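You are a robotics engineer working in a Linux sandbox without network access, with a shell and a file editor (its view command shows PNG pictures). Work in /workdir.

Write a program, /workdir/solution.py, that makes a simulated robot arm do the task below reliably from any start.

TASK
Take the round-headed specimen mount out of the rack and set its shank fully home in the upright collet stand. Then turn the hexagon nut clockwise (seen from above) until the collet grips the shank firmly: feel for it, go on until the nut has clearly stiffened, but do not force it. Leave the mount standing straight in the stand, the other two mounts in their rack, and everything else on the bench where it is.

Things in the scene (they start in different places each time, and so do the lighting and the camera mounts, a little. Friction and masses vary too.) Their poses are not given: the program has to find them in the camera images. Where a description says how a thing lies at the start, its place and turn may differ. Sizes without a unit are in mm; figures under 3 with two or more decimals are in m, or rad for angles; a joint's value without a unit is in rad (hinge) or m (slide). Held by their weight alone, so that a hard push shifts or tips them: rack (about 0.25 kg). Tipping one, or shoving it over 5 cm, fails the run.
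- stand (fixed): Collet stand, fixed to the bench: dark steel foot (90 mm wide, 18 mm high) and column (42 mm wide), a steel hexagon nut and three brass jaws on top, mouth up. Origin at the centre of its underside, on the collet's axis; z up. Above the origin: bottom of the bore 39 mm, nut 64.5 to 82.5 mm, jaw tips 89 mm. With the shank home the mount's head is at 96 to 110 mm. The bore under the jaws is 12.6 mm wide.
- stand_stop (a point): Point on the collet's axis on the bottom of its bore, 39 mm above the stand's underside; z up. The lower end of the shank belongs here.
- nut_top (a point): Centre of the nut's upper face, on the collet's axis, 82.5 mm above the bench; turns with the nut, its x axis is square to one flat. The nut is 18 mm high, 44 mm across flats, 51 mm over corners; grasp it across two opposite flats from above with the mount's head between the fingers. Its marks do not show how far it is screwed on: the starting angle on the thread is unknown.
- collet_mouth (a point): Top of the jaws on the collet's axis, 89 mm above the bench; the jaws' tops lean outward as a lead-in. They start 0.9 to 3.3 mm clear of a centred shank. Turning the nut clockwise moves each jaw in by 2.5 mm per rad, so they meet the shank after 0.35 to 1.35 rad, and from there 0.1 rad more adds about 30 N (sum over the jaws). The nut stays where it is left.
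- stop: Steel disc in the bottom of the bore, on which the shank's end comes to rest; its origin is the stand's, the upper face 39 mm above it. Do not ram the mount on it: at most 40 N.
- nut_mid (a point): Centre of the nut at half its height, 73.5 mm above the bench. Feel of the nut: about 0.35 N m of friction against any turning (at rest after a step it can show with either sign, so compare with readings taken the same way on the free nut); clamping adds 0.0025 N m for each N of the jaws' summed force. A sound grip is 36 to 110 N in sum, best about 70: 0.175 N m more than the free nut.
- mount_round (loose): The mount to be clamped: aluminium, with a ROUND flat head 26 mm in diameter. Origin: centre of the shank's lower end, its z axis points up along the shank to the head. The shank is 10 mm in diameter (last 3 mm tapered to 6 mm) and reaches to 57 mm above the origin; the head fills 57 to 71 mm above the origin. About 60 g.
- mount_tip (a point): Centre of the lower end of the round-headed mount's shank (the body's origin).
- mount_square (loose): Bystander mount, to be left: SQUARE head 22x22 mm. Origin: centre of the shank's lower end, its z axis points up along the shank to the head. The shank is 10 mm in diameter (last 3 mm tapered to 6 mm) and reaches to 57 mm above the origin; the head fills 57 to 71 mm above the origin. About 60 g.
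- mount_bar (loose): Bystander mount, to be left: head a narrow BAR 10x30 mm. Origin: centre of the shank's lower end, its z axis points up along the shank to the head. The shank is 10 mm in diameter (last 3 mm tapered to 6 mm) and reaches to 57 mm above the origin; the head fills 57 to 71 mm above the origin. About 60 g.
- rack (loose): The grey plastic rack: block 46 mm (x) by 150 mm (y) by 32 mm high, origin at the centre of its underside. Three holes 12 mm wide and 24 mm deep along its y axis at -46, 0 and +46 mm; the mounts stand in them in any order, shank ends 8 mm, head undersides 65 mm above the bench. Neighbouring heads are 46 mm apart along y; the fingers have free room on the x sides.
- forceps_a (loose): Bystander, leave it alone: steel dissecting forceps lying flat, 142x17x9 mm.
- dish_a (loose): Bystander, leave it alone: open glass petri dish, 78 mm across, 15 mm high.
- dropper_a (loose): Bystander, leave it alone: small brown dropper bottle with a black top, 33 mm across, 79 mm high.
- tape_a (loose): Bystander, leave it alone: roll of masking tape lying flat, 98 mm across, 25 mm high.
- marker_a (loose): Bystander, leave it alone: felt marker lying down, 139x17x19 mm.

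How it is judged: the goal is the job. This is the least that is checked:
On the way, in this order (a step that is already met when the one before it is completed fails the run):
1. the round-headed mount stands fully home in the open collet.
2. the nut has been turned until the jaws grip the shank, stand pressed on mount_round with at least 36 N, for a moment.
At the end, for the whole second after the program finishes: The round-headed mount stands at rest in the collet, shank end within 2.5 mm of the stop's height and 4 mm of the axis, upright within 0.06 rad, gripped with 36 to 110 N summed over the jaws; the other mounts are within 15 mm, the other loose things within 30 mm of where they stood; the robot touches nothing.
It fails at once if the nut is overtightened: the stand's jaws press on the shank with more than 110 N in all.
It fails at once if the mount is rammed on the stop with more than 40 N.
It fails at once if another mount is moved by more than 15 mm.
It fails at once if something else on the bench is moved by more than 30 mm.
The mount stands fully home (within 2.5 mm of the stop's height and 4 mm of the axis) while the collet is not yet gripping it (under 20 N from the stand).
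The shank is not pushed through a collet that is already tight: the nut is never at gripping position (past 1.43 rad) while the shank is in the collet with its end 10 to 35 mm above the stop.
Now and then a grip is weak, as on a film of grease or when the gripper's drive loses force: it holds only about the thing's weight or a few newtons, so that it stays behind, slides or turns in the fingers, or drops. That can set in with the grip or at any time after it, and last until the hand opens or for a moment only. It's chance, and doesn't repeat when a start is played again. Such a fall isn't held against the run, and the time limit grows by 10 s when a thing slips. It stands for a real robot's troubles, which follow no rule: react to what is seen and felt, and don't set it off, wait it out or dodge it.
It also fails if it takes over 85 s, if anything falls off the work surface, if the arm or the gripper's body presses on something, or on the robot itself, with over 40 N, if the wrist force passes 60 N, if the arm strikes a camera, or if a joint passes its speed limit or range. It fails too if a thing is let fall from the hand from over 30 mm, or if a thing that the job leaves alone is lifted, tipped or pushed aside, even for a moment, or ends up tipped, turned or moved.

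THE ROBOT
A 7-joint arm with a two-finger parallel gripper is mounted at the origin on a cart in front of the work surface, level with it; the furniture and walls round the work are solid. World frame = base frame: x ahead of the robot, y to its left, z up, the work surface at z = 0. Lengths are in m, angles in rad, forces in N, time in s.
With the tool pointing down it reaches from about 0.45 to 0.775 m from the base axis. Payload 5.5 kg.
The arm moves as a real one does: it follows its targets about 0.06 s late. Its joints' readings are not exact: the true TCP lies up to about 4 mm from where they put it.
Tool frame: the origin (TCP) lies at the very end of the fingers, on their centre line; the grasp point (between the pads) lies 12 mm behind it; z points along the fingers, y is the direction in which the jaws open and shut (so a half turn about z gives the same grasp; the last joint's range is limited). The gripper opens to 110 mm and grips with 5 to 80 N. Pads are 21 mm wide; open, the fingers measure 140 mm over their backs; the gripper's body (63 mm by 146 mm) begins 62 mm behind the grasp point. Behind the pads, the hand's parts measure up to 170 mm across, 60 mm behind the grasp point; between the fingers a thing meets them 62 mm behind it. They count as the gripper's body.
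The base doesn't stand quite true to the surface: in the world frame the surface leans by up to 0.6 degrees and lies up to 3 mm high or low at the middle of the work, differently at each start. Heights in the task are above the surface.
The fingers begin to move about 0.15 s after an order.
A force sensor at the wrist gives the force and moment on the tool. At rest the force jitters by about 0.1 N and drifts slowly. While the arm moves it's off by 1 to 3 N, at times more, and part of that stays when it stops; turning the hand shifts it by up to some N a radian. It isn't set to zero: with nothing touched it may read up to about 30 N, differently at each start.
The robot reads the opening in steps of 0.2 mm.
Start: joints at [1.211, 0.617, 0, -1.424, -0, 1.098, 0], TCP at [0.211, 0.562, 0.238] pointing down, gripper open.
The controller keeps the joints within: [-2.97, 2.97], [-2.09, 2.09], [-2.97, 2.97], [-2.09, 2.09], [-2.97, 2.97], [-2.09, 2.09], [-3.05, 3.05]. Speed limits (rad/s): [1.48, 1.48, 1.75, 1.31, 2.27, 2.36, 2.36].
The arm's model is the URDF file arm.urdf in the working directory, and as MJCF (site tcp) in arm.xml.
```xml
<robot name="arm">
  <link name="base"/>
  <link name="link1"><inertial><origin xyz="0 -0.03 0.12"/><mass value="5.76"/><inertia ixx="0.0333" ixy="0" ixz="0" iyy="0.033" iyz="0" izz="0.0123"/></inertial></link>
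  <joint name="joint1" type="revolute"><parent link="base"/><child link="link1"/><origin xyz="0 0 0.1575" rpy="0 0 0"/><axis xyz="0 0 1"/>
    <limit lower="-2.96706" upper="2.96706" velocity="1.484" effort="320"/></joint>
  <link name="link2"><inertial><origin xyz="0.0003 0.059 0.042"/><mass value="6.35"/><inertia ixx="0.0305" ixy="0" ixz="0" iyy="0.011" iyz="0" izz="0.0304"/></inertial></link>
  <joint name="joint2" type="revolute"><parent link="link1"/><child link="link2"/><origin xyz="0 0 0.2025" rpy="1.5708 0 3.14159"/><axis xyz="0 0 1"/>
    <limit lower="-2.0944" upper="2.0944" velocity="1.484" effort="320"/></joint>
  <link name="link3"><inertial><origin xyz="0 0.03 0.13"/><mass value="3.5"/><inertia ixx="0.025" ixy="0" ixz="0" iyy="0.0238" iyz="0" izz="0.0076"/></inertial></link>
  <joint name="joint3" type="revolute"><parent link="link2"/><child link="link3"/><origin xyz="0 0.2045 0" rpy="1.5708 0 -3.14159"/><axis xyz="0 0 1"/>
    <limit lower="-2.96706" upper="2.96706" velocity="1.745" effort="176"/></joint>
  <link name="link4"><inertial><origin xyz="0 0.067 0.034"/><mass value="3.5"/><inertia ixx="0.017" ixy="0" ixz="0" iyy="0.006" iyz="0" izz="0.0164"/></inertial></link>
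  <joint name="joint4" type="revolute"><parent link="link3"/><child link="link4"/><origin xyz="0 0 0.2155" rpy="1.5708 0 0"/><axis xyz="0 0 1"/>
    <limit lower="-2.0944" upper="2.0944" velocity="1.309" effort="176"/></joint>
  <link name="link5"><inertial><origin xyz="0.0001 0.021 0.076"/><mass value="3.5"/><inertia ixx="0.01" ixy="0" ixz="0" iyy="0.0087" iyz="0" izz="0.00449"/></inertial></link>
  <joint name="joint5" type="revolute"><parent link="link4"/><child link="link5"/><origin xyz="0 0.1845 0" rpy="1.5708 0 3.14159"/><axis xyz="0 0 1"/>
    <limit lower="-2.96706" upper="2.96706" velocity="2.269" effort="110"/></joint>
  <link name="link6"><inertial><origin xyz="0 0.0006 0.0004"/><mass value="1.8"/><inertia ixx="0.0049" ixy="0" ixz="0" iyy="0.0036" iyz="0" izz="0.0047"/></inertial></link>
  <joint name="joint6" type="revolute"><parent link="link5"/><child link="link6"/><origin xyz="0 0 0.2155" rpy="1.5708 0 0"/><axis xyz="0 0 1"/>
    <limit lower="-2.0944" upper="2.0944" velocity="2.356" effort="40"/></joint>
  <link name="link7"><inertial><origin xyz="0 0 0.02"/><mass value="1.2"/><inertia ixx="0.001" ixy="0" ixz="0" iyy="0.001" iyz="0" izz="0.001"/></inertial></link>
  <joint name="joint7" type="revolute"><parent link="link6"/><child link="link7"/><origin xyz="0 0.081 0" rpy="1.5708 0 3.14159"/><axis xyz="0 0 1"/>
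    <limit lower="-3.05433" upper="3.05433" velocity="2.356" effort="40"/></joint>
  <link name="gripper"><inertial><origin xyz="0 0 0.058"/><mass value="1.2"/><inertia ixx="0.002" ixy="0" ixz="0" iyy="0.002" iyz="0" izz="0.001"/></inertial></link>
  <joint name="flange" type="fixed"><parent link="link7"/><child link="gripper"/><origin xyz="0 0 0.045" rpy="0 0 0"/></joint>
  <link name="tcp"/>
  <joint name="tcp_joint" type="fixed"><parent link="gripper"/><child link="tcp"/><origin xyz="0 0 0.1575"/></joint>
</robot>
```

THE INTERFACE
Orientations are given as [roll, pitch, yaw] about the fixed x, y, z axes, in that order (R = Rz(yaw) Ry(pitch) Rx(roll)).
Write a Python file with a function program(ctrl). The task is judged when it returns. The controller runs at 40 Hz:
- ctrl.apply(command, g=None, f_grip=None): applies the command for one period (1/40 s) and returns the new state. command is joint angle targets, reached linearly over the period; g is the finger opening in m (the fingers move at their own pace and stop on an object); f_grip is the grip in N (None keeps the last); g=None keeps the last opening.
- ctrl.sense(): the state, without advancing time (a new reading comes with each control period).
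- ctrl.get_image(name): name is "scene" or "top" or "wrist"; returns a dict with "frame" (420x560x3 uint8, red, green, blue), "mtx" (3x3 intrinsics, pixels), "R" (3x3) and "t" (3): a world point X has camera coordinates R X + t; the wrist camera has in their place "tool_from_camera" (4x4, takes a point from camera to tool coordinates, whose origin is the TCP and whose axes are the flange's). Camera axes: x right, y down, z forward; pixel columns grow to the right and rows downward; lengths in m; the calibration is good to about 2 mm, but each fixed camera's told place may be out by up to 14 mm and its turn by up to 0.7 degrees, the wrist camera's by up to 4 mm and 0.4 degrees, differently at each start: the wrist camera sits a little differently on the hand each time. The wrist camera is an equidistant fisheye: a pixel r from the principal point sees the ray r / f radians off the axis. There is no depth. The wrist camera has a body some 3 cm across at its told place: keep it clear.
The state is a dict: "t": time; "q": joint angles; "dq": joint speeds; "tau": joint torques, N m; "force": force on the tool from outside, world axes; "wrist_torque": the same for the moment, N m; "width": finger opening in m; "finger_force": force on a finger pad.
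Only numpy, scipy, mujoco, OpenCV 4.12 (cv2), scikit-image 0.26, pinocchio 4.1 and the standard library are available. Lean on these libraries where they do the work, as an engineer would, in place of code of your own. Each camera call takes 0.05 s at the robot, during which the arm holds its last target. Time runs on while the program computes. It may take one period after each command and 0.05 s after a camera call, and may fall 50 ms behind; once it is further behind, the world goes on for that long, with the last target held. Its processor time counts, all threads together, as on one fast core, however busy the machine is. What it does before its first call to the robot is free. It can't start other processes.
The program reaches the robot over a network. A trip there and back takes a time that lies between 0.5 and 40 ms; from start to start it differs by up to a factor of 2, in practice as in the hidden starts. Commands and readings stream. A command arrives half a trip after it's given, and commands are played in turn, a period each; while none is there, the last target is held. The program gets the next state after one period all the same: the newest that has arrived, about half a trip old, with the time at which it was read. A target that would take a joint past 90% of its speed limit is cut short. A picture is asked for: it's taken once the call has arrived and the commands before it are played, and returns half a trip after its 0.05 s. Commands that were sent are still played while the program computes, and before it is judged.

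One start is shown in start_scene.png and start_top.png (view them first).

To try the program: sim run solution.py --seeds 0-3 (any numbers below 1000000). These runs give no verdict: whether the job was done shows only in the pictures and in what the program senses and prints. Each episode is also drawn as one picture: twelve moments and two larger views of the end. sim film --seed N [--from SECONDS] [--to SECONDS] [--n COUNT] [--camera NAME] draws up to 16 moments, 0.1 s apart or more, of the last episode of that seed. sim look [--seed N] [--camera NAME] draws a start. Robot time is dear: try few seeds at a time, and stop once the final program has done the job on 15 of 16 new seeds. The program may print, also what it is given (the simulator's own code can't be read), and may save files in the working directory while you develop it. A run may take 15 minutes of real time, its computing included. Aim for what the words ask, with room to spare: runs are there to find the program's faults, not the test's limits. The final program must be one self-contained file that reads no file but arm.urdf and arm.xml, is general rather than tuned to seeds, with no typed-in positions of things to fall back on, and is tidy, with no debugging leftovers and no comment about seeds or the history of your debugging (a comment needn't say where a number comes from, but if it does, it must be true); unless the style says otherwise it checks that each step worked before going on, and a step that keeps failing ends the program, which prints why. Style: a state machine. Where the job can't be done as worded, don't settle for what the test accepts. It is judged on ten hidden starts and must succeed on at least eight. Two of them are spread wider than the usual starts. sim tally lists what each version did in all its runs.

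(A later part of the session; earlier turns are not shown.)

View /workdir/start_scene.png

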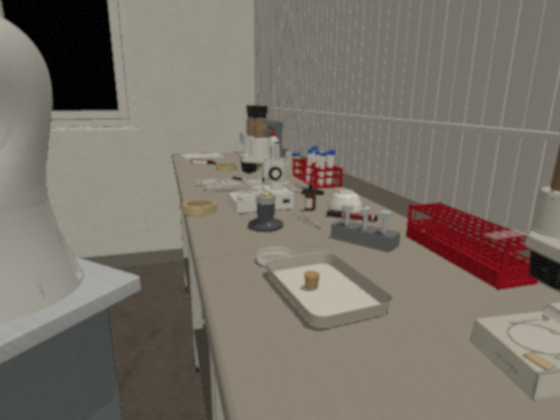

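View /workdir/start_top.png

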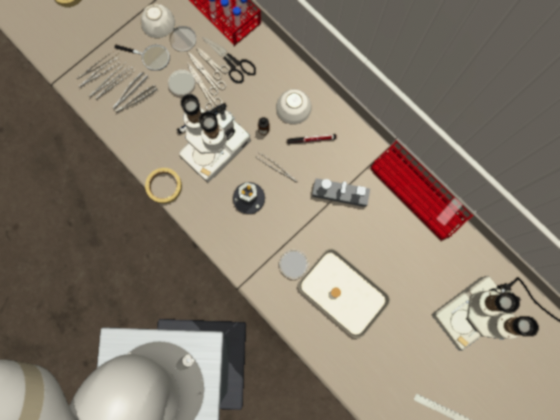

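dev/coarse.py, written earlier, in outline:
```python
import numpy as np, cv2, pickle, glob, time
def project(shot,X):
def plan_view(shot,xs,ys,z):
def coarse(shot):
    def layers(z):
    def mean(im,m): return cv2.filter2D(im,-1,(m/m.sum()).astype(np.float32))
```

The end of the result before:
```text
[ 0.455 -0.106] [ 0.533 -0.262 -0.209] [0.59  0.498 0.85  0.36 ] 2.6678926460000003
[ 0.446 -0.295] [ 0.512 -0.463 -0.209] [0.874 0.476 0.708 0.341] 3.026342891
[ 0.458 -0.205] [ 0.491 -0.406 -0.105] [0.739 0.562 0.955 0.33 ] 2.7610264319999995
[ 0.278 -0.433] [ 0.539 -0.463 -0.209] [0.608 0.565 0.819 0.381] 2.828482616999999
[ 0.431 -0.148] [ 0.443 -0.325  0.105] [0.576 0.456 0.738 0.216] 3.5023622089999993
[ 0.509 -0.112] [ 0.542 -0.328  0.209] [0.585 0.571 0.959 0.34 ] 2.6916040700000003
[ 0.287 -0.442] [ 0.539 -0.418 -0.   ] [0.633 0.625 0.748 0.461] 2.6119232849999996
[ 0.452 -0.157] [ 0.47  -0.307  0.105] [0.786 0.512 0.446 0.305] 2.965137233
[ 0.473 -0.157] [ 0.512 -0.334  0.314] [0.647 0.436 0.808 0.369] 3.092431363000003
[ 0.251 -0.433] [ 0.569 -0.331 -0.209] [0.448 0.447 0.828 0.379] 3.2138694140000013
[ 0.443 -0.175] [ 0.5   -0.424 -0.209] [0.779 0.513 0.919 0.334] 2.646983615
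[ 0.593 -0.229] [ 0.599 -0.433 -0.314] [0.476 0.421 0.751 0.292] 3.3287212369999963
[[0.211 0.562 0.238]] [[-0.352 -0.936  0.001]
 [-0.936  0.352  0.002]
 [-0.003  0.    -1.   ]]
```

```bash
cd /workdir; cat > dev/coarse.py <<'E'
import numpy as np, cv2, pickle, glob, time
from scipy import ndimage
CELL=0.004
def project(shot,X):
    c=X@shot['R'].T+shot['t']; u=c@shot['mtx'].T
    return u[...,:2]/u[...,2:]
class Plan:
    def __init__(s,shot):
        s.shot=shot
        s.X,s.Y=np.meshgrid(np.arange(0.15,0.92,CELL),np.arange(-0.92,0.4,CELL),indexing='ij')
        r=np.hypot(s.X,s.Y); s.ok=(r>0.38)&(r<0.85)
    def layers(s,z):
        u=project(s.shot,np.stack([s.X,s.Y,np.full_like(s.X,z)],-1)).astype(np.float32)
        im=np.log(cv2.remap(s.shot['frame'],u[...,0],u[...,1],cv2.INTER_LINEAR,borderMode=cv2.BORDER_REPLICATE).astype(np.float32)+8)
        return im.mean(2), im[...,0]-im[...,2]
def shifted(im,dx,dy):
    return cv2.warpAffine(im,np.float32([[1,0,-dy/CELL],[0,1,-dx/CELL]]),im.shape[::-1],borderMode=cv2.BORDER_REPLICATE)
def ring(im,r,n=12):
    return np.sort([shifted(im,r*np.cos(a),r*np.sin(a)) for a in np.arange(n)*2*np.pi/n],axis=0)
def mean(im,m): return cv2.filter2D(im,-1,(m/m.sum()).astype(np.float32))
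def sd(im,m): return np.sqrt(np.maximum(mean(im*im,m)-mean(im,m)**2,0))
def coarse(shot):
    P=Plan(shot);X,Y=P.X,P.Y
    Lf,Wf=P.layers(0.018); Ln,Wn=P.layers(0.0825)
    foot=ring(Lf,.039)[7]
    score=np.minimum(ring(Lf,.054)[2]-foot,ring(Ln,.019)[2]-foot)
    score[~P.ok]=-9
    i=np.unravel_index(score.argmax(),score.shape); stand=np.array([X[i],Y[i]])
    s2=score[np.hypot(X-X[i],Y-Y[i])>.05].max()
    Lr,Wr=P.layers(0.032); Lh,Wh=P.layers(0.071)
    Lh=cv2.GaussianBlur(Lh,(0,0),0.6)
    k=np.arange(-24,25)*CELL; A,B=np.meshgrid(k,k,indexing='ij')
    best=[]
    for a in np.arange(-np.pi/2,np.pi/2,np.pi/24):
        u=A*np.cos(a)+B*np.sin(a); v=-A*np.sin(a)+B*np.cos(a)
        near=np.minimum.reduce([np.hypot(u,v-p) for p in(-.046,0,.046)])
        block=(abs(u)<.021)&(abs(v)<.073); body=block&(near>.02)
        rim=(abs(u)<.036)&(abs(v)<.088)&~((abs(u)<.027)&(abs(v)<.079))
        bl=mean(Lr,body)
        h=np.minimum.reduce([shifted(Lh,-p*np.sin(a),p*np.cos(a)) for p in(-.046,0,.046)])-bl
        wb=mean(Wr,block)
        sc=np.minimum(h,.4)+np.clip(mean(Lr,rim)-bl,-1,.3)+3*np.minimum(mean(Wr,rim)-wb,.2)-3*np.sqrt(np.maximum(mean(Wr*Wr,block)-wb**2,0))-np.sqrt(np.maximum(mean(Lr*Lr,body)-bl**2,0))
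        sc[~P.ok]=-9; sc[np.hypot(X-stand[0],Y-stand[1])<.07]=-9; j=np.unravel_index(sc.argmax(),sc.shape); best.append((sc[j],X[j],Y[j],a))
    best.sort(reverse=True); b=best[0]
    o=[c[0] for c in best if np.hypot(c[1]-b[1],c[2]-b[2])>.03]
    return stand,np.array(b[1:]),(score[i],s2,b[0],max(o) if o else -9)
if __name__=='__main__':
    np.set_printoptions(precision=3,suppress=True)
    cv2.setNumThreads(1)
    d=pickle.load(open('data/p0_5941.pkl','rb'))['top']; out=[]
    for i in range(3,15):
        s=dict(d,frame=cv2.imread(f'pics/look_{i}.png')[...,::-1].copy())
        t=time.process_time(); r=coarse(s); print(r[0],r[1],np.array(r[2]),time.process_time()-t)
E
OMP_NUM_THREADS=1 OPENBLAS_NUM_THREADS=1 python dev/coarse.py
```

```text
[ 0.454 -0.108] [ 0.534 -0.26  -0.262] [0.514 0.188 0.832 0.37 ] 1.641783728
[ 0.446 -0.296] [ 0.51  -0.464 -0.131] [0.632 0.013 0.671 0.33 ] 1.435256308
[ 0.458 -0.204] [ 0.49  -0.404 -0.131] [0.687 0.101 0.968 0.325] 0.9876908669999995
[ 0.526 -0.24 ] [ 0.538 -0.464 -0.262] [0.508 0.012 0.813 0.377] 0.9309381070000002
[ 0.43  -0.148] [ 0.442 -0.324  0.131] [0.509 0.05  0.725 0.211] 0.9688444489999997
[ 0.506 -0.112] [ 0.542 -0.328  0.131] [0.536 0.128 0.949 0.334] 0.9218834229999997
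[ 0.438 -0.18 ] [ 0.542 -0.42   0.   ] [0.553 0.053 0.707 0.471] 1.017829142000001
[ 0.454 -0.156] [ 0.47  -0.308  0.131] [0.625 0.223 0.471 0.3  ] 1.0344108629999997
[ 0.474 -0.156] [ 0.51  -0.336  0.262] [0.334 0.008 0.792 0.357] 1.0737500030000007
[ 0.51 -0.16] [ 0.57  -0.332 -0.262] [0.312 0.046 0.802 0.366] 0.9785930129999993
[ 0.442 -0.176] [ 0.502 -0.424 -0.262] [0.724 0.045 0.907 0.323] 0.9996760479999995
[ 0.594 -0.232] [ 0.598 -0.436 -0.262] [0.452 0.008 0.774 0.304] 1.4371435199999993
```

```bash
cd /workdir; cat > dev/probe1.py <<'E'
import numpy as np, pickle, sys, mujoco
sys.path.insert(0,'/workdir/dev')
from coarse import coarse
from scipy.spatial.transform import Rotation as Rot
m=mujoco.MjModel.from_xml_path('arm.xml'); d=mujoco.MjData(m)
def fk(q):
    d.qpos[:]=q; mujoco.mj_kinematics(m,d); return d.site_xpos[0].copy(), d.site_xmat[0].reshape(3,3).copy()
def ik(p,R,q):
    q=q.copy(); J=np.zeros((6,7))
    for _ in range(50):
        a,B=fk(q); e=np.r_[p-a,Rot.from_matrix(R@B.T).as_rotvec()]
        if np.linalg.norm(e)<1e-6: break
        mujoco.mj_comPos(m,d); mujoco.mj_jacSite(m,d,J[:3],J[3:],0); J[:,2]=0
        s=J.T@np.linalg.solve(J@J.T+1e-5*np.eye(6),e); q+=s*min(1,.3/abs(s).max())
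    return q
def down(c): return np.array([[-np.cos(c),-np.sin(c),0],[-np.sin(c),np.cos(c),0],[0,0,-1.]])
V=np.array([1.48,1.48,1.75,1.31,2.27,2.36,2.36])
def program(ctrl):
    np.set_printoptions(precision=4,suppress=True)
    s=ctrl.sense(); tag=int(abs(s['force'][0])*1000); q=s['q'].copy(); log=[]; shots=[]
    top=ctrl.get_image('top'); scene=ctrl.get_image('scene'); st,rk,sc=coarse(top); print(tag,st,rk,sc,ctrl.sense()['t'])
    def jm(q1):
        nonlocal q
        n=int(max(.7,(abs(q1-q)/V).max()*1.875/.7)*40)
        for i in range(1,n+1):
            u=i/n; c=q+(q1-q)*(10*u**3-15*u**4+6*u**5); log.append((c,ctrl.apply(c)))
        q=q1
    def go(p,c):
        g=q.copy(); g[0]=np.arctan2(p[1],p[0]); g[6]=g[0]-c
        jm(ik(np.array(p),down(c),g))
    def snap(n):
        for _ in range(12): log.append((q,ctrl.apply(q)))
        im=ctrl.get_image('wrist'); im['q']=ctrl.sense()['q']; im['name']=n; shots.append(im)
    go([.16,.42,.30],1.2-1)
    go([.42,-.19,.30],-2.3); snap('high')
    for c in(-1.9,-3.1): go([st[0]-.01,st[1]-.02,.2],c); snap('stand')
    go([st[0],st[1],.135],-2.5); snap('stand')
    go([rk[0],rk[1],.16],rk[2]-np.pi/2); snap('rack')
    go([rk[0],rk[1],.11],rk[2]-np.pi/2); snap('rack')
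    go([rk[0],rk[1],.14],rk[2]-np.pi/2-1.5); snap('rack')
    go([rk[0],rk[1],.14],rk[2]-np.pi/2+1.2); snap('rack')
    pickle.dump(dict(top=top,scene=scene,shots=shots,log=log,st=st,rk=rk),open(f'data/p1_{tag}.pkl','wb'))
E
sim run dev/probe1.py --seeds 0,6 || sim run dev/probe1.py --seeds 0-0
```

```text
seed 0: ran (18.26 s, 0.35 s of it while the program computed)
  peaks (forces smoothed over 0.04 s; joint_speed as a share of its limit): {'wrist_N': 4.47, 'joint_speed': 0.7}
  printed:
    5941 [ 0.438 -0.296] [ 0.494  -0.448   0.1309] (np.float32(0.6612854), np.float32(0.20295954), np.float32(0.86704934), np.float32(0.35076812)) 0.4667
seed 6: ran (18.59 s, 0.49 s of it while the program computed)
  peaks (forces smoothed over 0.04 s; joint_speed as a share of its limit): {'wrist_N': 2.9, 'joint_speed': 0.7}
  printed:
    5919 [ 0.398 -0.172] [ 0.418  -0.352   0.1309] (np.float32(0.5079675), np.float32(0.04625082), np.float32(0.6859359), np.float32(0.21281469)) 0.6083
seed 0 drawn, picture: /workdir/pics/film_4_0.png
seed 6 drawn, picture: /workdir/pics/film_4_6.png
2 run
```

```bash
cd /workdir; python -c "
import cv2,numpy as np,pickle
for t in (5941,5919):
    d=pickle.load(open(f'data/p1_{t}.pkl','rb'))
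    ims=[s['frame'][...,::-1] for s in d['shots']]+[d['top']['frame'][...,::-1]]
    cv2.imwrite(f'pics/w{t}.png',np.vstack([np.hstack(ims[i*3:i*3+3]) for i in range(3)]))
"
```

View /workdir/pics/w5941.png

View /workdir/pics/w5919.png

View /workdir/pics/film_4_0.png

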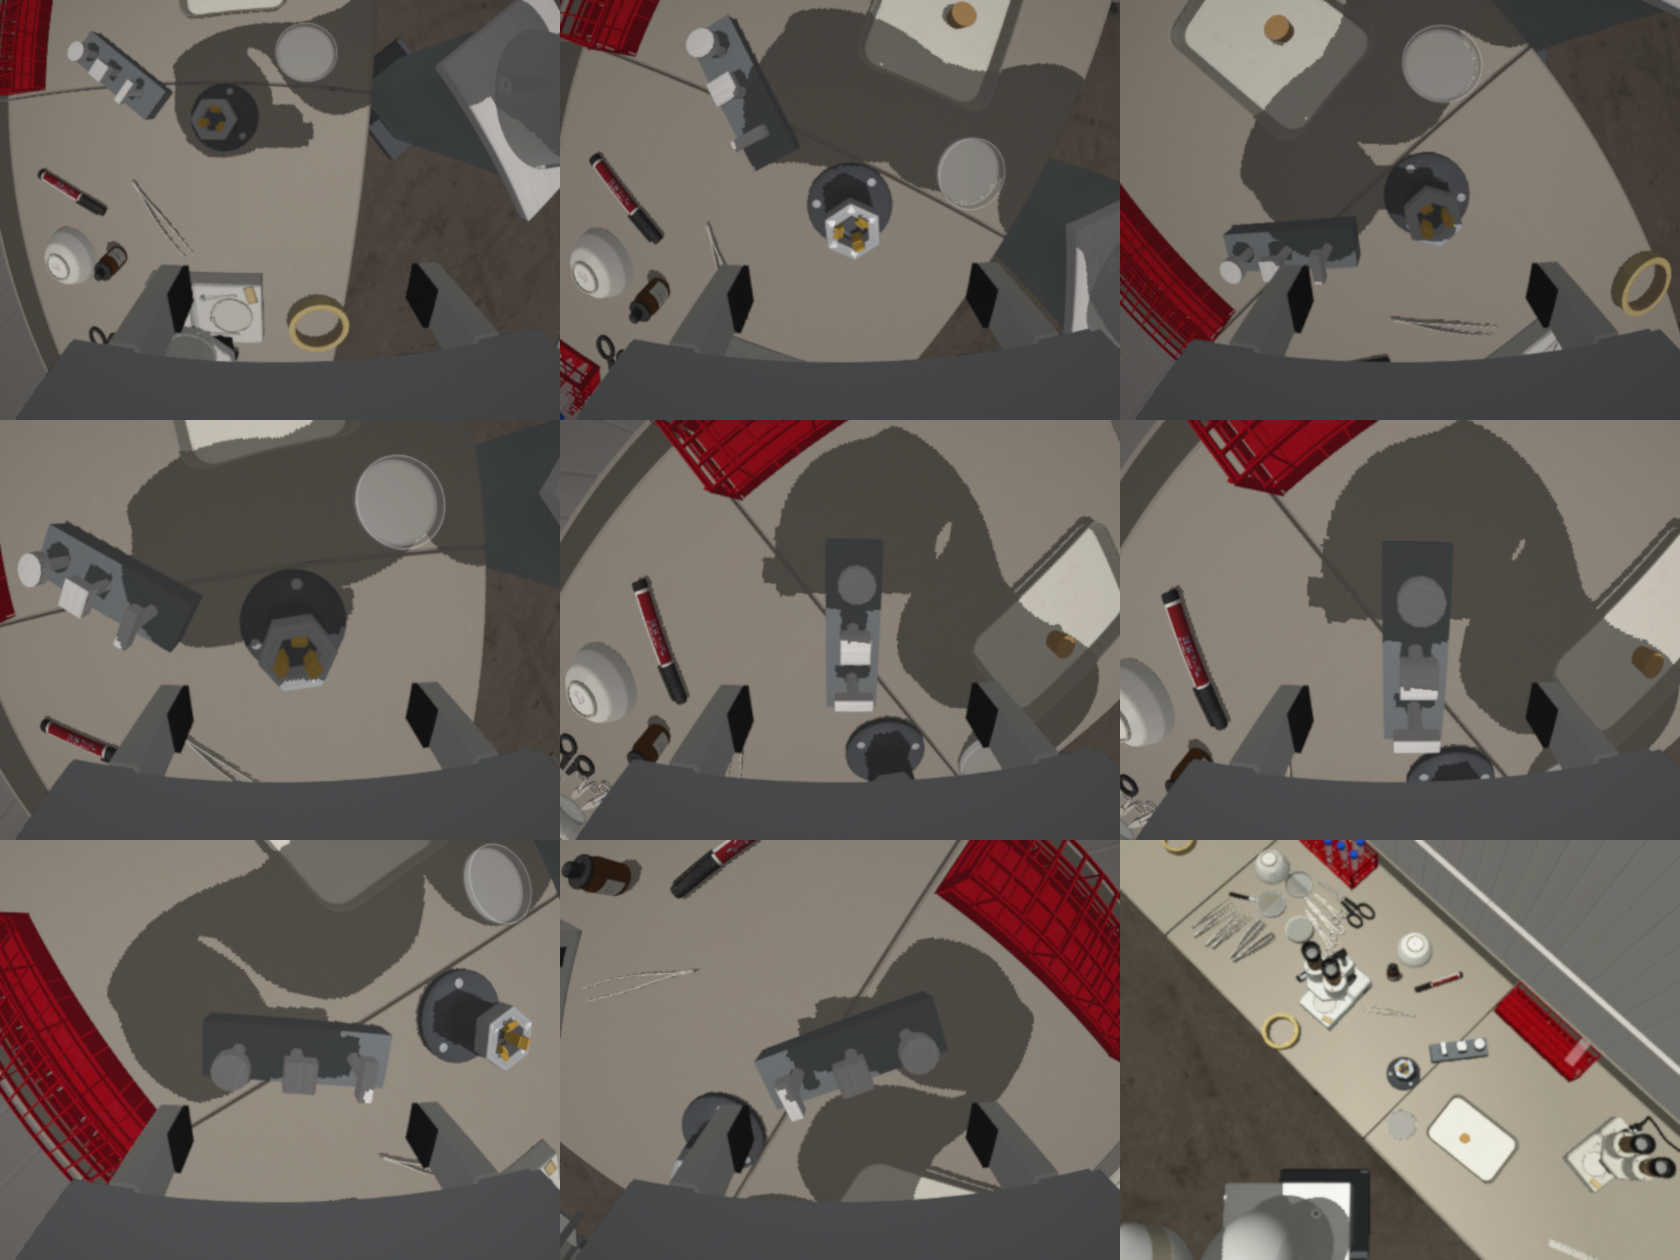

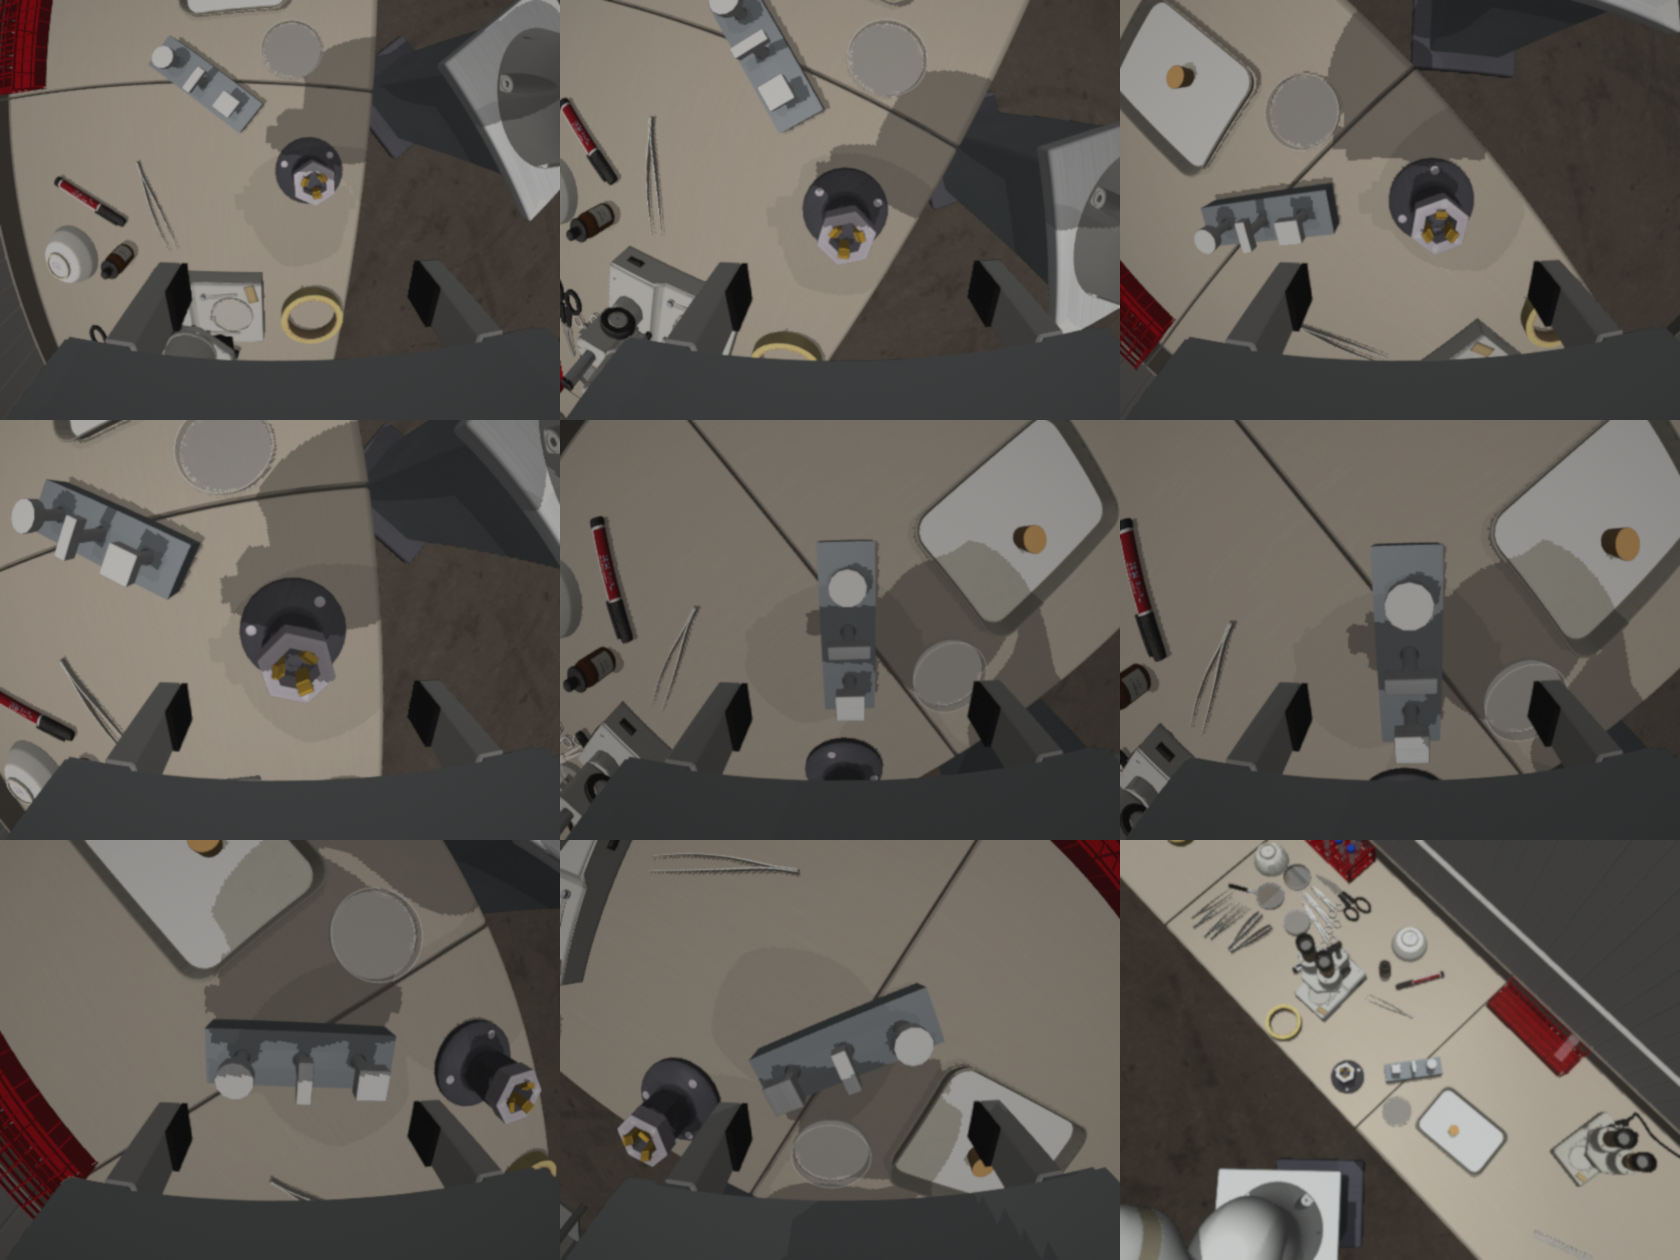

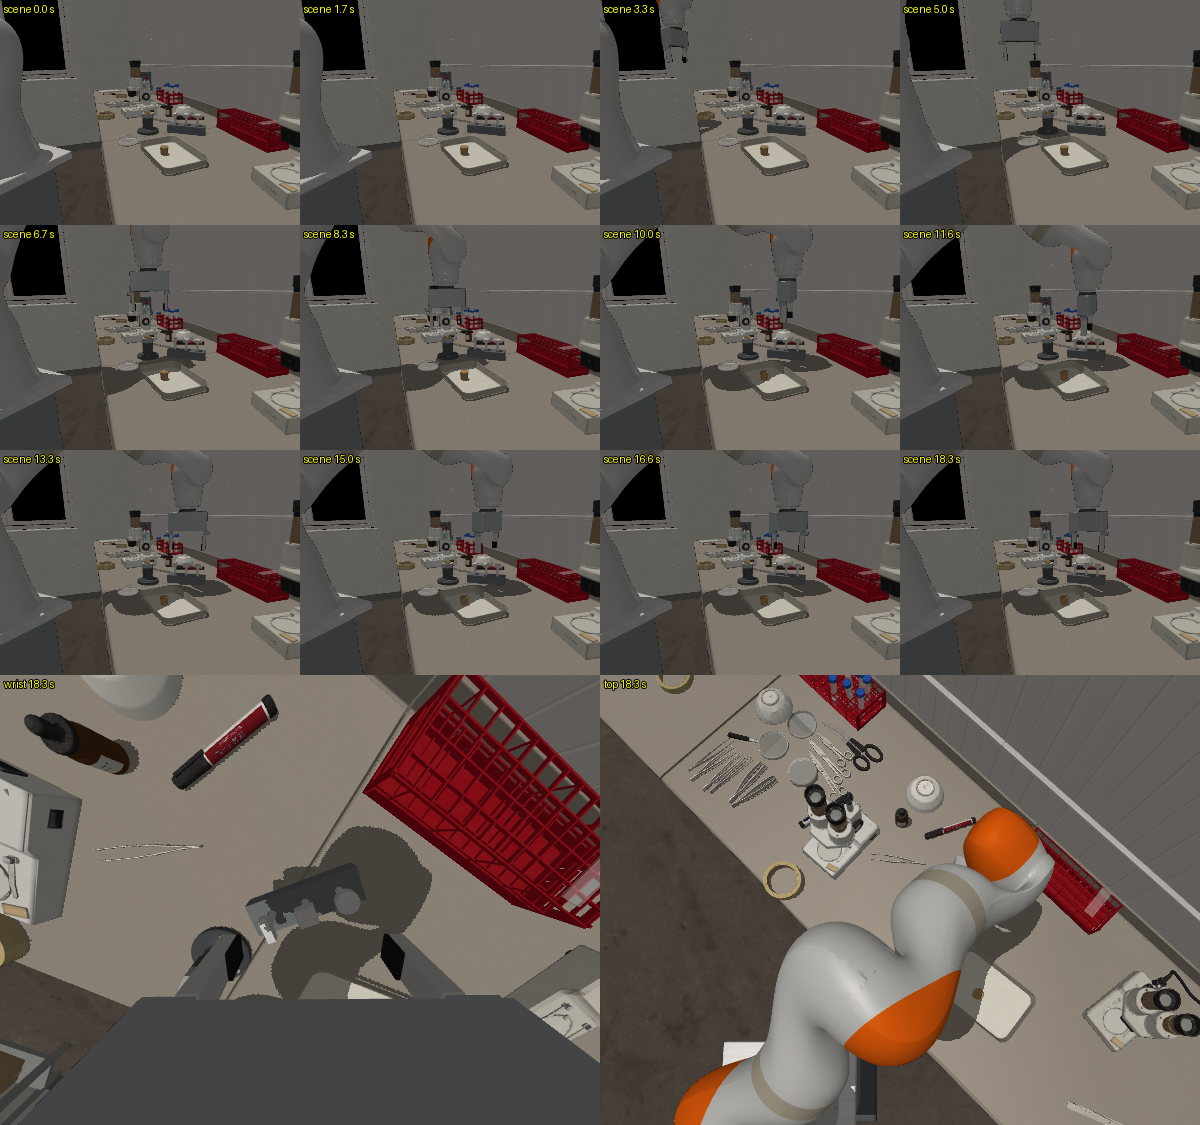

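```bash
cd /workdir; python -c "
import cv2,numpy as np,pickle
np.set_printoptions(precision=4,suppress=True,linewidth=200)
rows=[]
for t in (5941,5919):
    d=pickle.load(open(f'data/p1_{t}.pkl','rb'))
    S=d['shots']
    c=lambda i,x,y:cv2.resize(cv2.convertScaleAbs(S[i]['frame'][y-75:y+75,x-60:x+60,::-1],alpha=1.6),None,fx=4,fy=4,interpolation=cv2.INTER_CUBIC)
    rows.append(np.hstack([c(1,290,215),c(3,292,220),c(5,295,225),c(5,165,300)]))
    L=d['log']
    for i in range(0,len(L),12):
        c_,s=L[i]
        if t==5941:print('%.2f'%s['t'],s['force'],s['wrist_torque'],(c_-s['q'])*1000)
    print([ (s['q']-L[-1][0])*1000 for c_,s in L[-12:]])
cv2.imwrite('pics/a.png',np.vstack(rows))
"
```

View /workdir/pics/a.png

```text
0.49 [  5.9097  11.4322 -19.121 ] [ 0.5098 -0.0571  0.1212] [-0.0257 -0.0476  0.0247 -0.0428  0.0257 -0.0435  0.1184]
0.79 [  6.2769  13.3773 -20.4392] [ 0.6025 -0.1179  0.1348] [ -0.2671 -21.8225  -0.0182 -22.1012   0.0031  -0.4475  55.092 ]
1.09 [  6.9245  11.1668 -18.762 ] [ 0.5589 -0.1627  0.0946] [ -0.3921 -36.3442   0.004  -37.4462  -0.009   -0.8875  93.7285]
1.39 [  7.1503   9.3682 -19.1365] [ 0.4519 -0.2332  0.0558] [ -0.1646 -15.5784   0.0274 -16.29     0.0154  -0.5343  41.5638]
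1.69 [  7.764   10.151  -19.4184] [ 0.5214 -0.2869  0.0529] [-0.5029  0.1252  0.0021  0.0565 -0.005  -0.0179  0.3053]
1.99 [  6.9892  10.5175 -19.2466] [ 0.55   -0.2513  0.0729] [-11.1654   0.1546  -0.136    0.2177  -0.0278   0.0372   5.8534]
2.29 [  7.2497  10.7069 -18.8626] [ 0.5565 -0.254   0.0589] [-28.7743   0.4453  -0.1458   0.5156  -0.0128   0.1249  15.1644]
2.59 [  6.4718   9.7548 -19.1071] [ 0.5301 -0.3282  0.0267] [-45.5242   0.6579  -0.1454   0.8484  -0.0284   0.2522  24.0962]
2.89 [  7.927    7.8121 -18.5204] [ 0.4536 -0.4392 -0.0233] [-56.2348   0.7909  -0.053    1.0189  -0.0277   0.3199  29.8591]
3.19 [  7.6389   6.6649 -18.6055] [ 0.2787 -0.5004 -0.0615] [-58.0329   0.811   -0.0097   1.0294  -0.0024   0.3396  30.888 ]
3.49 [  6.7563   6.8845 -19.9261] [ 0.1313 -0.4303 -0.0853] [-50.4744   0.7163   0.0857   0.9297   0.0418   0.3163  26.9238]
3.79 [  5.0667   4.863  -18.9427] [ 0.0223 -0.3313 -0.0756] [-35.5087   0.4952   0.1462   0.6609   0.0286   0.1655  19.0068]
4.09 [  4.1616   5.5211 -18.9876] [ 0.0187 -0.2473 -0.0891] [-17.4526   0.2592   0.1792   0.3619   0.043    0.095    9.4525]
4.39 [  3.4123   6.5039 -19.391 ] [ 0.0195 -0.2394 -0.0813] [-3.1264  0.047   0.115   0.0572  0.0189  0.029   1.7901]
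4.69 [  4.0455   6.8434 -18.9886] [ 0.0563 -0.2389 -0.0727] [ 0.0202 -0.0052  0.0103 -0.0047  0.0095 -0.0069  0.0007]
5.05 [  3.3769   9.4777 -17.4228] [ 0.2427 -0.2044 -0.0716] [ -9.9422  12.8954  -0.1827   5.0066  -0.0487  -7.7669 -28.1391]
5.35 [  5.7468   5.6002 -18.6339] [ 0.0308 -0.3573 -0.066 ] [-29.635   38.4504  -0.0676  14.9783   0.0093 -23.0642 -85.0889]
5.65 [  4.5565   5.969  -19.6958] [ 0.0588 -0.323  -0.0983] [ 0.2608 -0.3868  0.2612  0.1464  0.0358 -0.1394 -0.8125]
6.01 [  4.9526   6.606  -19.235 ] [ 0.1096 -0.3348 -0.0846] [-0.0074 -0.0073 -0.0149  0.0064  0.0092 -0.0073  0.5334]
6.31 [  4.2475   6.4371 -19.1234] [ 0.1015 -0.3086 -0.0737] [-0.0061 -0.0058 -0.0144  0.0156 -0.0107 -0.0125 47.9029]
6.61 [  3.5489   6.8735 -19.2343] [ 0.064  -0.2134 -0.0742] [-0.0021  0.0126  0.0127 -0.0252 -0.0034  0.0117 92.1594]
6.91 [  2.6018   8.2231 -18.5235] [ 0.0791 -0.1208 -0.0418] [ 0.0125  0.0049  0.002   0.0028  0.0126 -0.0145 71.6889]
7.21 [  2.9069   8.7533 -19.1694] [ 0.0906 -0.0822 -0.0289] [ 0.0004  0.0006  0.0156 -0.0051  0.0039  0.0139 12.6059]
7.51 [  3.0221   8.4828 -19.3267] [ 0.0869 -0.0691 -0.02  ] [ 0.0053  0.0295 -0.0116 -0.0051 -0.0179  0.0114  0.0058]
7.87 [  2.7572   8.0066 -16.7913] [ 0.0685 -0.0418 -0.0387] [  3.3462   7.7896   0.0876  -3.8061   0.0122 -11.0594 -43.4583]
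8.17 [  2.5724   7.6252 -19.864 ] [ 0.0805 -0.1624 -0.0277] [  4.9556  11.3898  -0.0517  -5.4549   0.002  -16.9606 -66.5408]
8.47 [  3.4152   7.0742 -18.9742] [ 0.0646 -0.1913 -0.0534] [-0.0596 -0.1478 -0.0157  0.0418  0.0231  0.0021 -0.1017]
8.82 [  3.2891   7.4802 -19.3585] [ 0.0637 -0.1727 -0.0595] [-0.3563  0.695  -0.0136  1.5379 -0.014   0.7617 -3.5653]
9.12 [  3.5108   8.0592 -18.8715] [ 0.1285 -0.1969 -0.0777] [ -7.0799  11.2025  -0.0877  25.096   -0.0157  13.5415 -58.3735]
9.43 [  4.8546   7.1948 -17.9574] [ 0.0843 -0.3172 -0.0667] [-11.2005  17.9621  -0.0667  39.9083  -0.0037  21.9433 -93.8251]
9.72 [  5.9409   5.4735 -19.578 ] [ 0.072  -0.4096 -0.0587] [ -7.3071  11.8477   0.072   26.3727   0.0131  14.7113 -62.6562]
10.03 [  5.8638   6.4047 -19.6885] [ 0.1348 -0.3852 -0.0691] [-0.5167  0.9635  0.0762  2.2238  0.0181  1.4178 -5.7691]
10.32 [  6.1144   6.9633 -18.9787] [ 0.2016 -0.4038 -0.0803] [-0.0132  0.0058 -0.0075  0.013   0.0011  0.009   0.0025]
10.68 [  6.5453   6.4901 -17.0877] [ 0.1802 -0.4098 -0.0847] [-0.0012  7.3972  0.0206 -2.1843  0.0092 -9.067   0.0067]
10.98 [  6.3558   6.3043 -20.401 ] [ 0.1837 -0.4046 -0.0645] [-0.0295  5.7651  0.0014 -1.5739 -0.0217 -7.6511 -0.0019]
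11.28 [  5.8131   6.3784 -19.2943] [ 0.1609 -0.392  -0.0728] [-0.0126 -0.0317 -0.0158  0.0213  0.0124  0.0087  0.0064]
11.64 [  5.6589   6.3487 -19.0103] [ 0.1666 -0.3873 -0.0573] [ 0.0039 -0.1753 -0.0095  0.0447 -0.0183  0.1422  6.1299]
11.94 [  6.3876   6.3469 -19.4914] [ 0.1564 -0.383  -0.0682] [-0.0101 -1.3871  0.0039  0.321  -0.0091  1.659  50.628 ]
12.24 [  4.9109   7.0264 -19.3127] [ 0.0922 -0.3142 -0.0863] [ 0.0162 -2.4165  0.0108  0.5367 -0.0033  2.922  88.3903]
12.54 [  3.8289   7.6442 -18.8168] [ 0.0456 -0.228  -0.0722] [-0.0246 -2.3022 -0.0013  0.5255  0.0004  2.8668 86.3005]
12.84 [  2.6694   7.7353 -18.9694] [ 0.065  -0.1219 -0.0451] [-0.0021 -1.1978  0.014   0.2689  0.021   1.5268 45.9448]
13.14 [  3.1502   7.8779 -19.0922] [ 0.0607 -0.1058 -0.0228] [ 0.007  -0.0667  0.0077  0.005   0.0004  0.1284  3.747 ]
13.44 [  2.8775   8.0628 -19.2312] [ 0.0803 -0.0829 -0.0137] [-0.0005  0.015   0.0092  0.0023 -0.0035  0.0093 -0.0077]
13.80 [  2.9628   7.849  -19.074 ] [ 0.0743 -0.105  -0.0277] [ 0.0027  0.0062  0.0096 -0.0223 -0.0322 -0.0085 -6.461 ]
14.10 [  2.866    8.0771 -18.6739] [ 0.0708 -0.1183 -0.0387] [  0.0253  -0.0171   0.0184  -0.013    0.0169  -0.0013 -29.4359]
14.40 [  3.772    6.5905 -19.2781] [ 0.0474 -0.1686 -0.0553] [ -0.0058  -0.0215   0.0028   0.0046  -0.0031   0.002  -57.3374]
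14.70 [  4.0711   6.8269 -19.6318] [ 0.0735 -0.2434 -0.0649] [  0.0117  -0.0051  -0.0073   0.005    0.0024  -0.0111 -80.4694]
15.00 [  4.8238   6.1919 -19.63  ] [ 0.1216 -0.3533 -0.0678] [ -0.0055   0.003    0.       0.0024   0.0022  -0.007  -92.5892]
15.30 [  6.0766   6.5159 -19.508 ] [ 0.1944 -0.4059 -0.0678] [  0.02     0.0027   0.0109  -0.0052   0.0072  -0.0304 -90.702 ]
15.60 [  7.7332   7.0341 -19.0566] [ 0.3084 -0.4144 -0.0356] [  0.0151   0.006    0.0032  -0.0125  -0.0238   0.0178 -75.3137]
15.90 [  7.9739   8.3513 -19.4776] [ 0.4    -0.4033  0.0072] [ -0.0072   0.0014   0.0055   0.0014   0.0141   0.0038 -50.1991]
16.20 [  7.9144   8.3251 -19.5176] [ 0.4242 -0.3772  0.0089] [ -0.0057  -0.0106   0.005    0.0096   0.0172   0.0019 -22.5128]
16.50 [  8.077    8.9505 -19.4199] [ 0.4467 -0.3828  0.0147] [-0.0132 -0.003  -0.0037  0.0196 -0.0158 -0.0209 -2.8272]
16.80 [  8.0584   8.9556 -19.3211] [ 0.4454 -0.3751  0.023 ] [-0.0031  0.0058 -0.0088  0.0102  0.0064  0.0142  0.0108]
[array([-0.0038, -0.0223,  0.0007,  0.0104, -0.0037, -0.0024,  0.1288]), array([ 0.0079,  0.0013,  0.0026,  0.0043, -0.001 , -0.0143,  0.0482]), array([-0.0048, -0.011 , -0.0035,  0.0113, -0.0021,  0.009 ,  0.0153]), array([ 0.0024, -0.0146,  0.0022, -0.0104,  0.029 ,  0.0051,  0.0003]), array([-0.0047, -0.0176, -0.0005, -0.0016,  0.0255, -0.0133,  0.0198]), array([ 0.0048,  0.0127,  0.0099, -0.0048,  0.0001,  0.0132, -0.0129]), array([-0.0242,  0.0076, -0.0182,  0.0073, -0.0158, -0.012 , -0.0013]), array([ 0.0031, -0.0058,  0.0088, -0.0102, -0.0064, -0.0142, -0.0108]), array([-0.019 ,  0.0156, -0.0116,  0.0034,  0.0102, -0.0057, -0.0049]), array([-0.0023,  0.0016,  0.0028, -0.0095,  0.0015, -0.0132,  0.0128]), array([ 0.0159,  0.0181, -0.0019, -0.0087,  0.0007,  0.0101,  0.014 ]), array([-0.0053,  0.0065, -0.0256,  0.0042, -0.0109, -0.0125,  0.0143])]
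[array([ 0.0085,  0.0136, -0.0081, -0.0076, -0.0235, -0.0147,  0.1386]), array([ 0.0199,  0.0075, -0.0067,  0.0145,  0.021 ,  0.0015,  0.0379]), array([-0.0005, -0.0069, -0.009 , -0.009 ,  0.0283,  0.0019,  0.0211]), array([-0.0011,  0.0151, -0.0063, -0.0057, -0.0009,  0.0001,  0.0026]), array([ 0.0022, -0.004 , -0.0062, -0.0004, -0.006 ,  0.0291,  0.0035]), array([-0.0115, -0.0085, -0.0148,  0.011 ,  0.002 ,  0.0056,  0.0041]), array([ 0.0193, -0.0019,  0.0099, -0.0229, -0.0123, -0.0028,  0.0012]), array([ 0.0148, -0.0003,  0.0079, -0.0021,  0.0221, -0.0021, -0.0016]), array([ 0.0016, -0.0136,  0.0165, -0.0022, -0.0122,  0.003 ,  0.0111]), array([ 0.002 ,  0.0067, -0.0034, -0.0121,  0.0211,  0.0135, -0.0019]), array([ 0.0065,  0.0056, -0.0084, -0.0056,  0.0069,  0.0152,  0.0128]), array([ 0.0084,  0.0172,  0.0099, -0.0261, -0.0044, -0.0012,  0.0016])]
```

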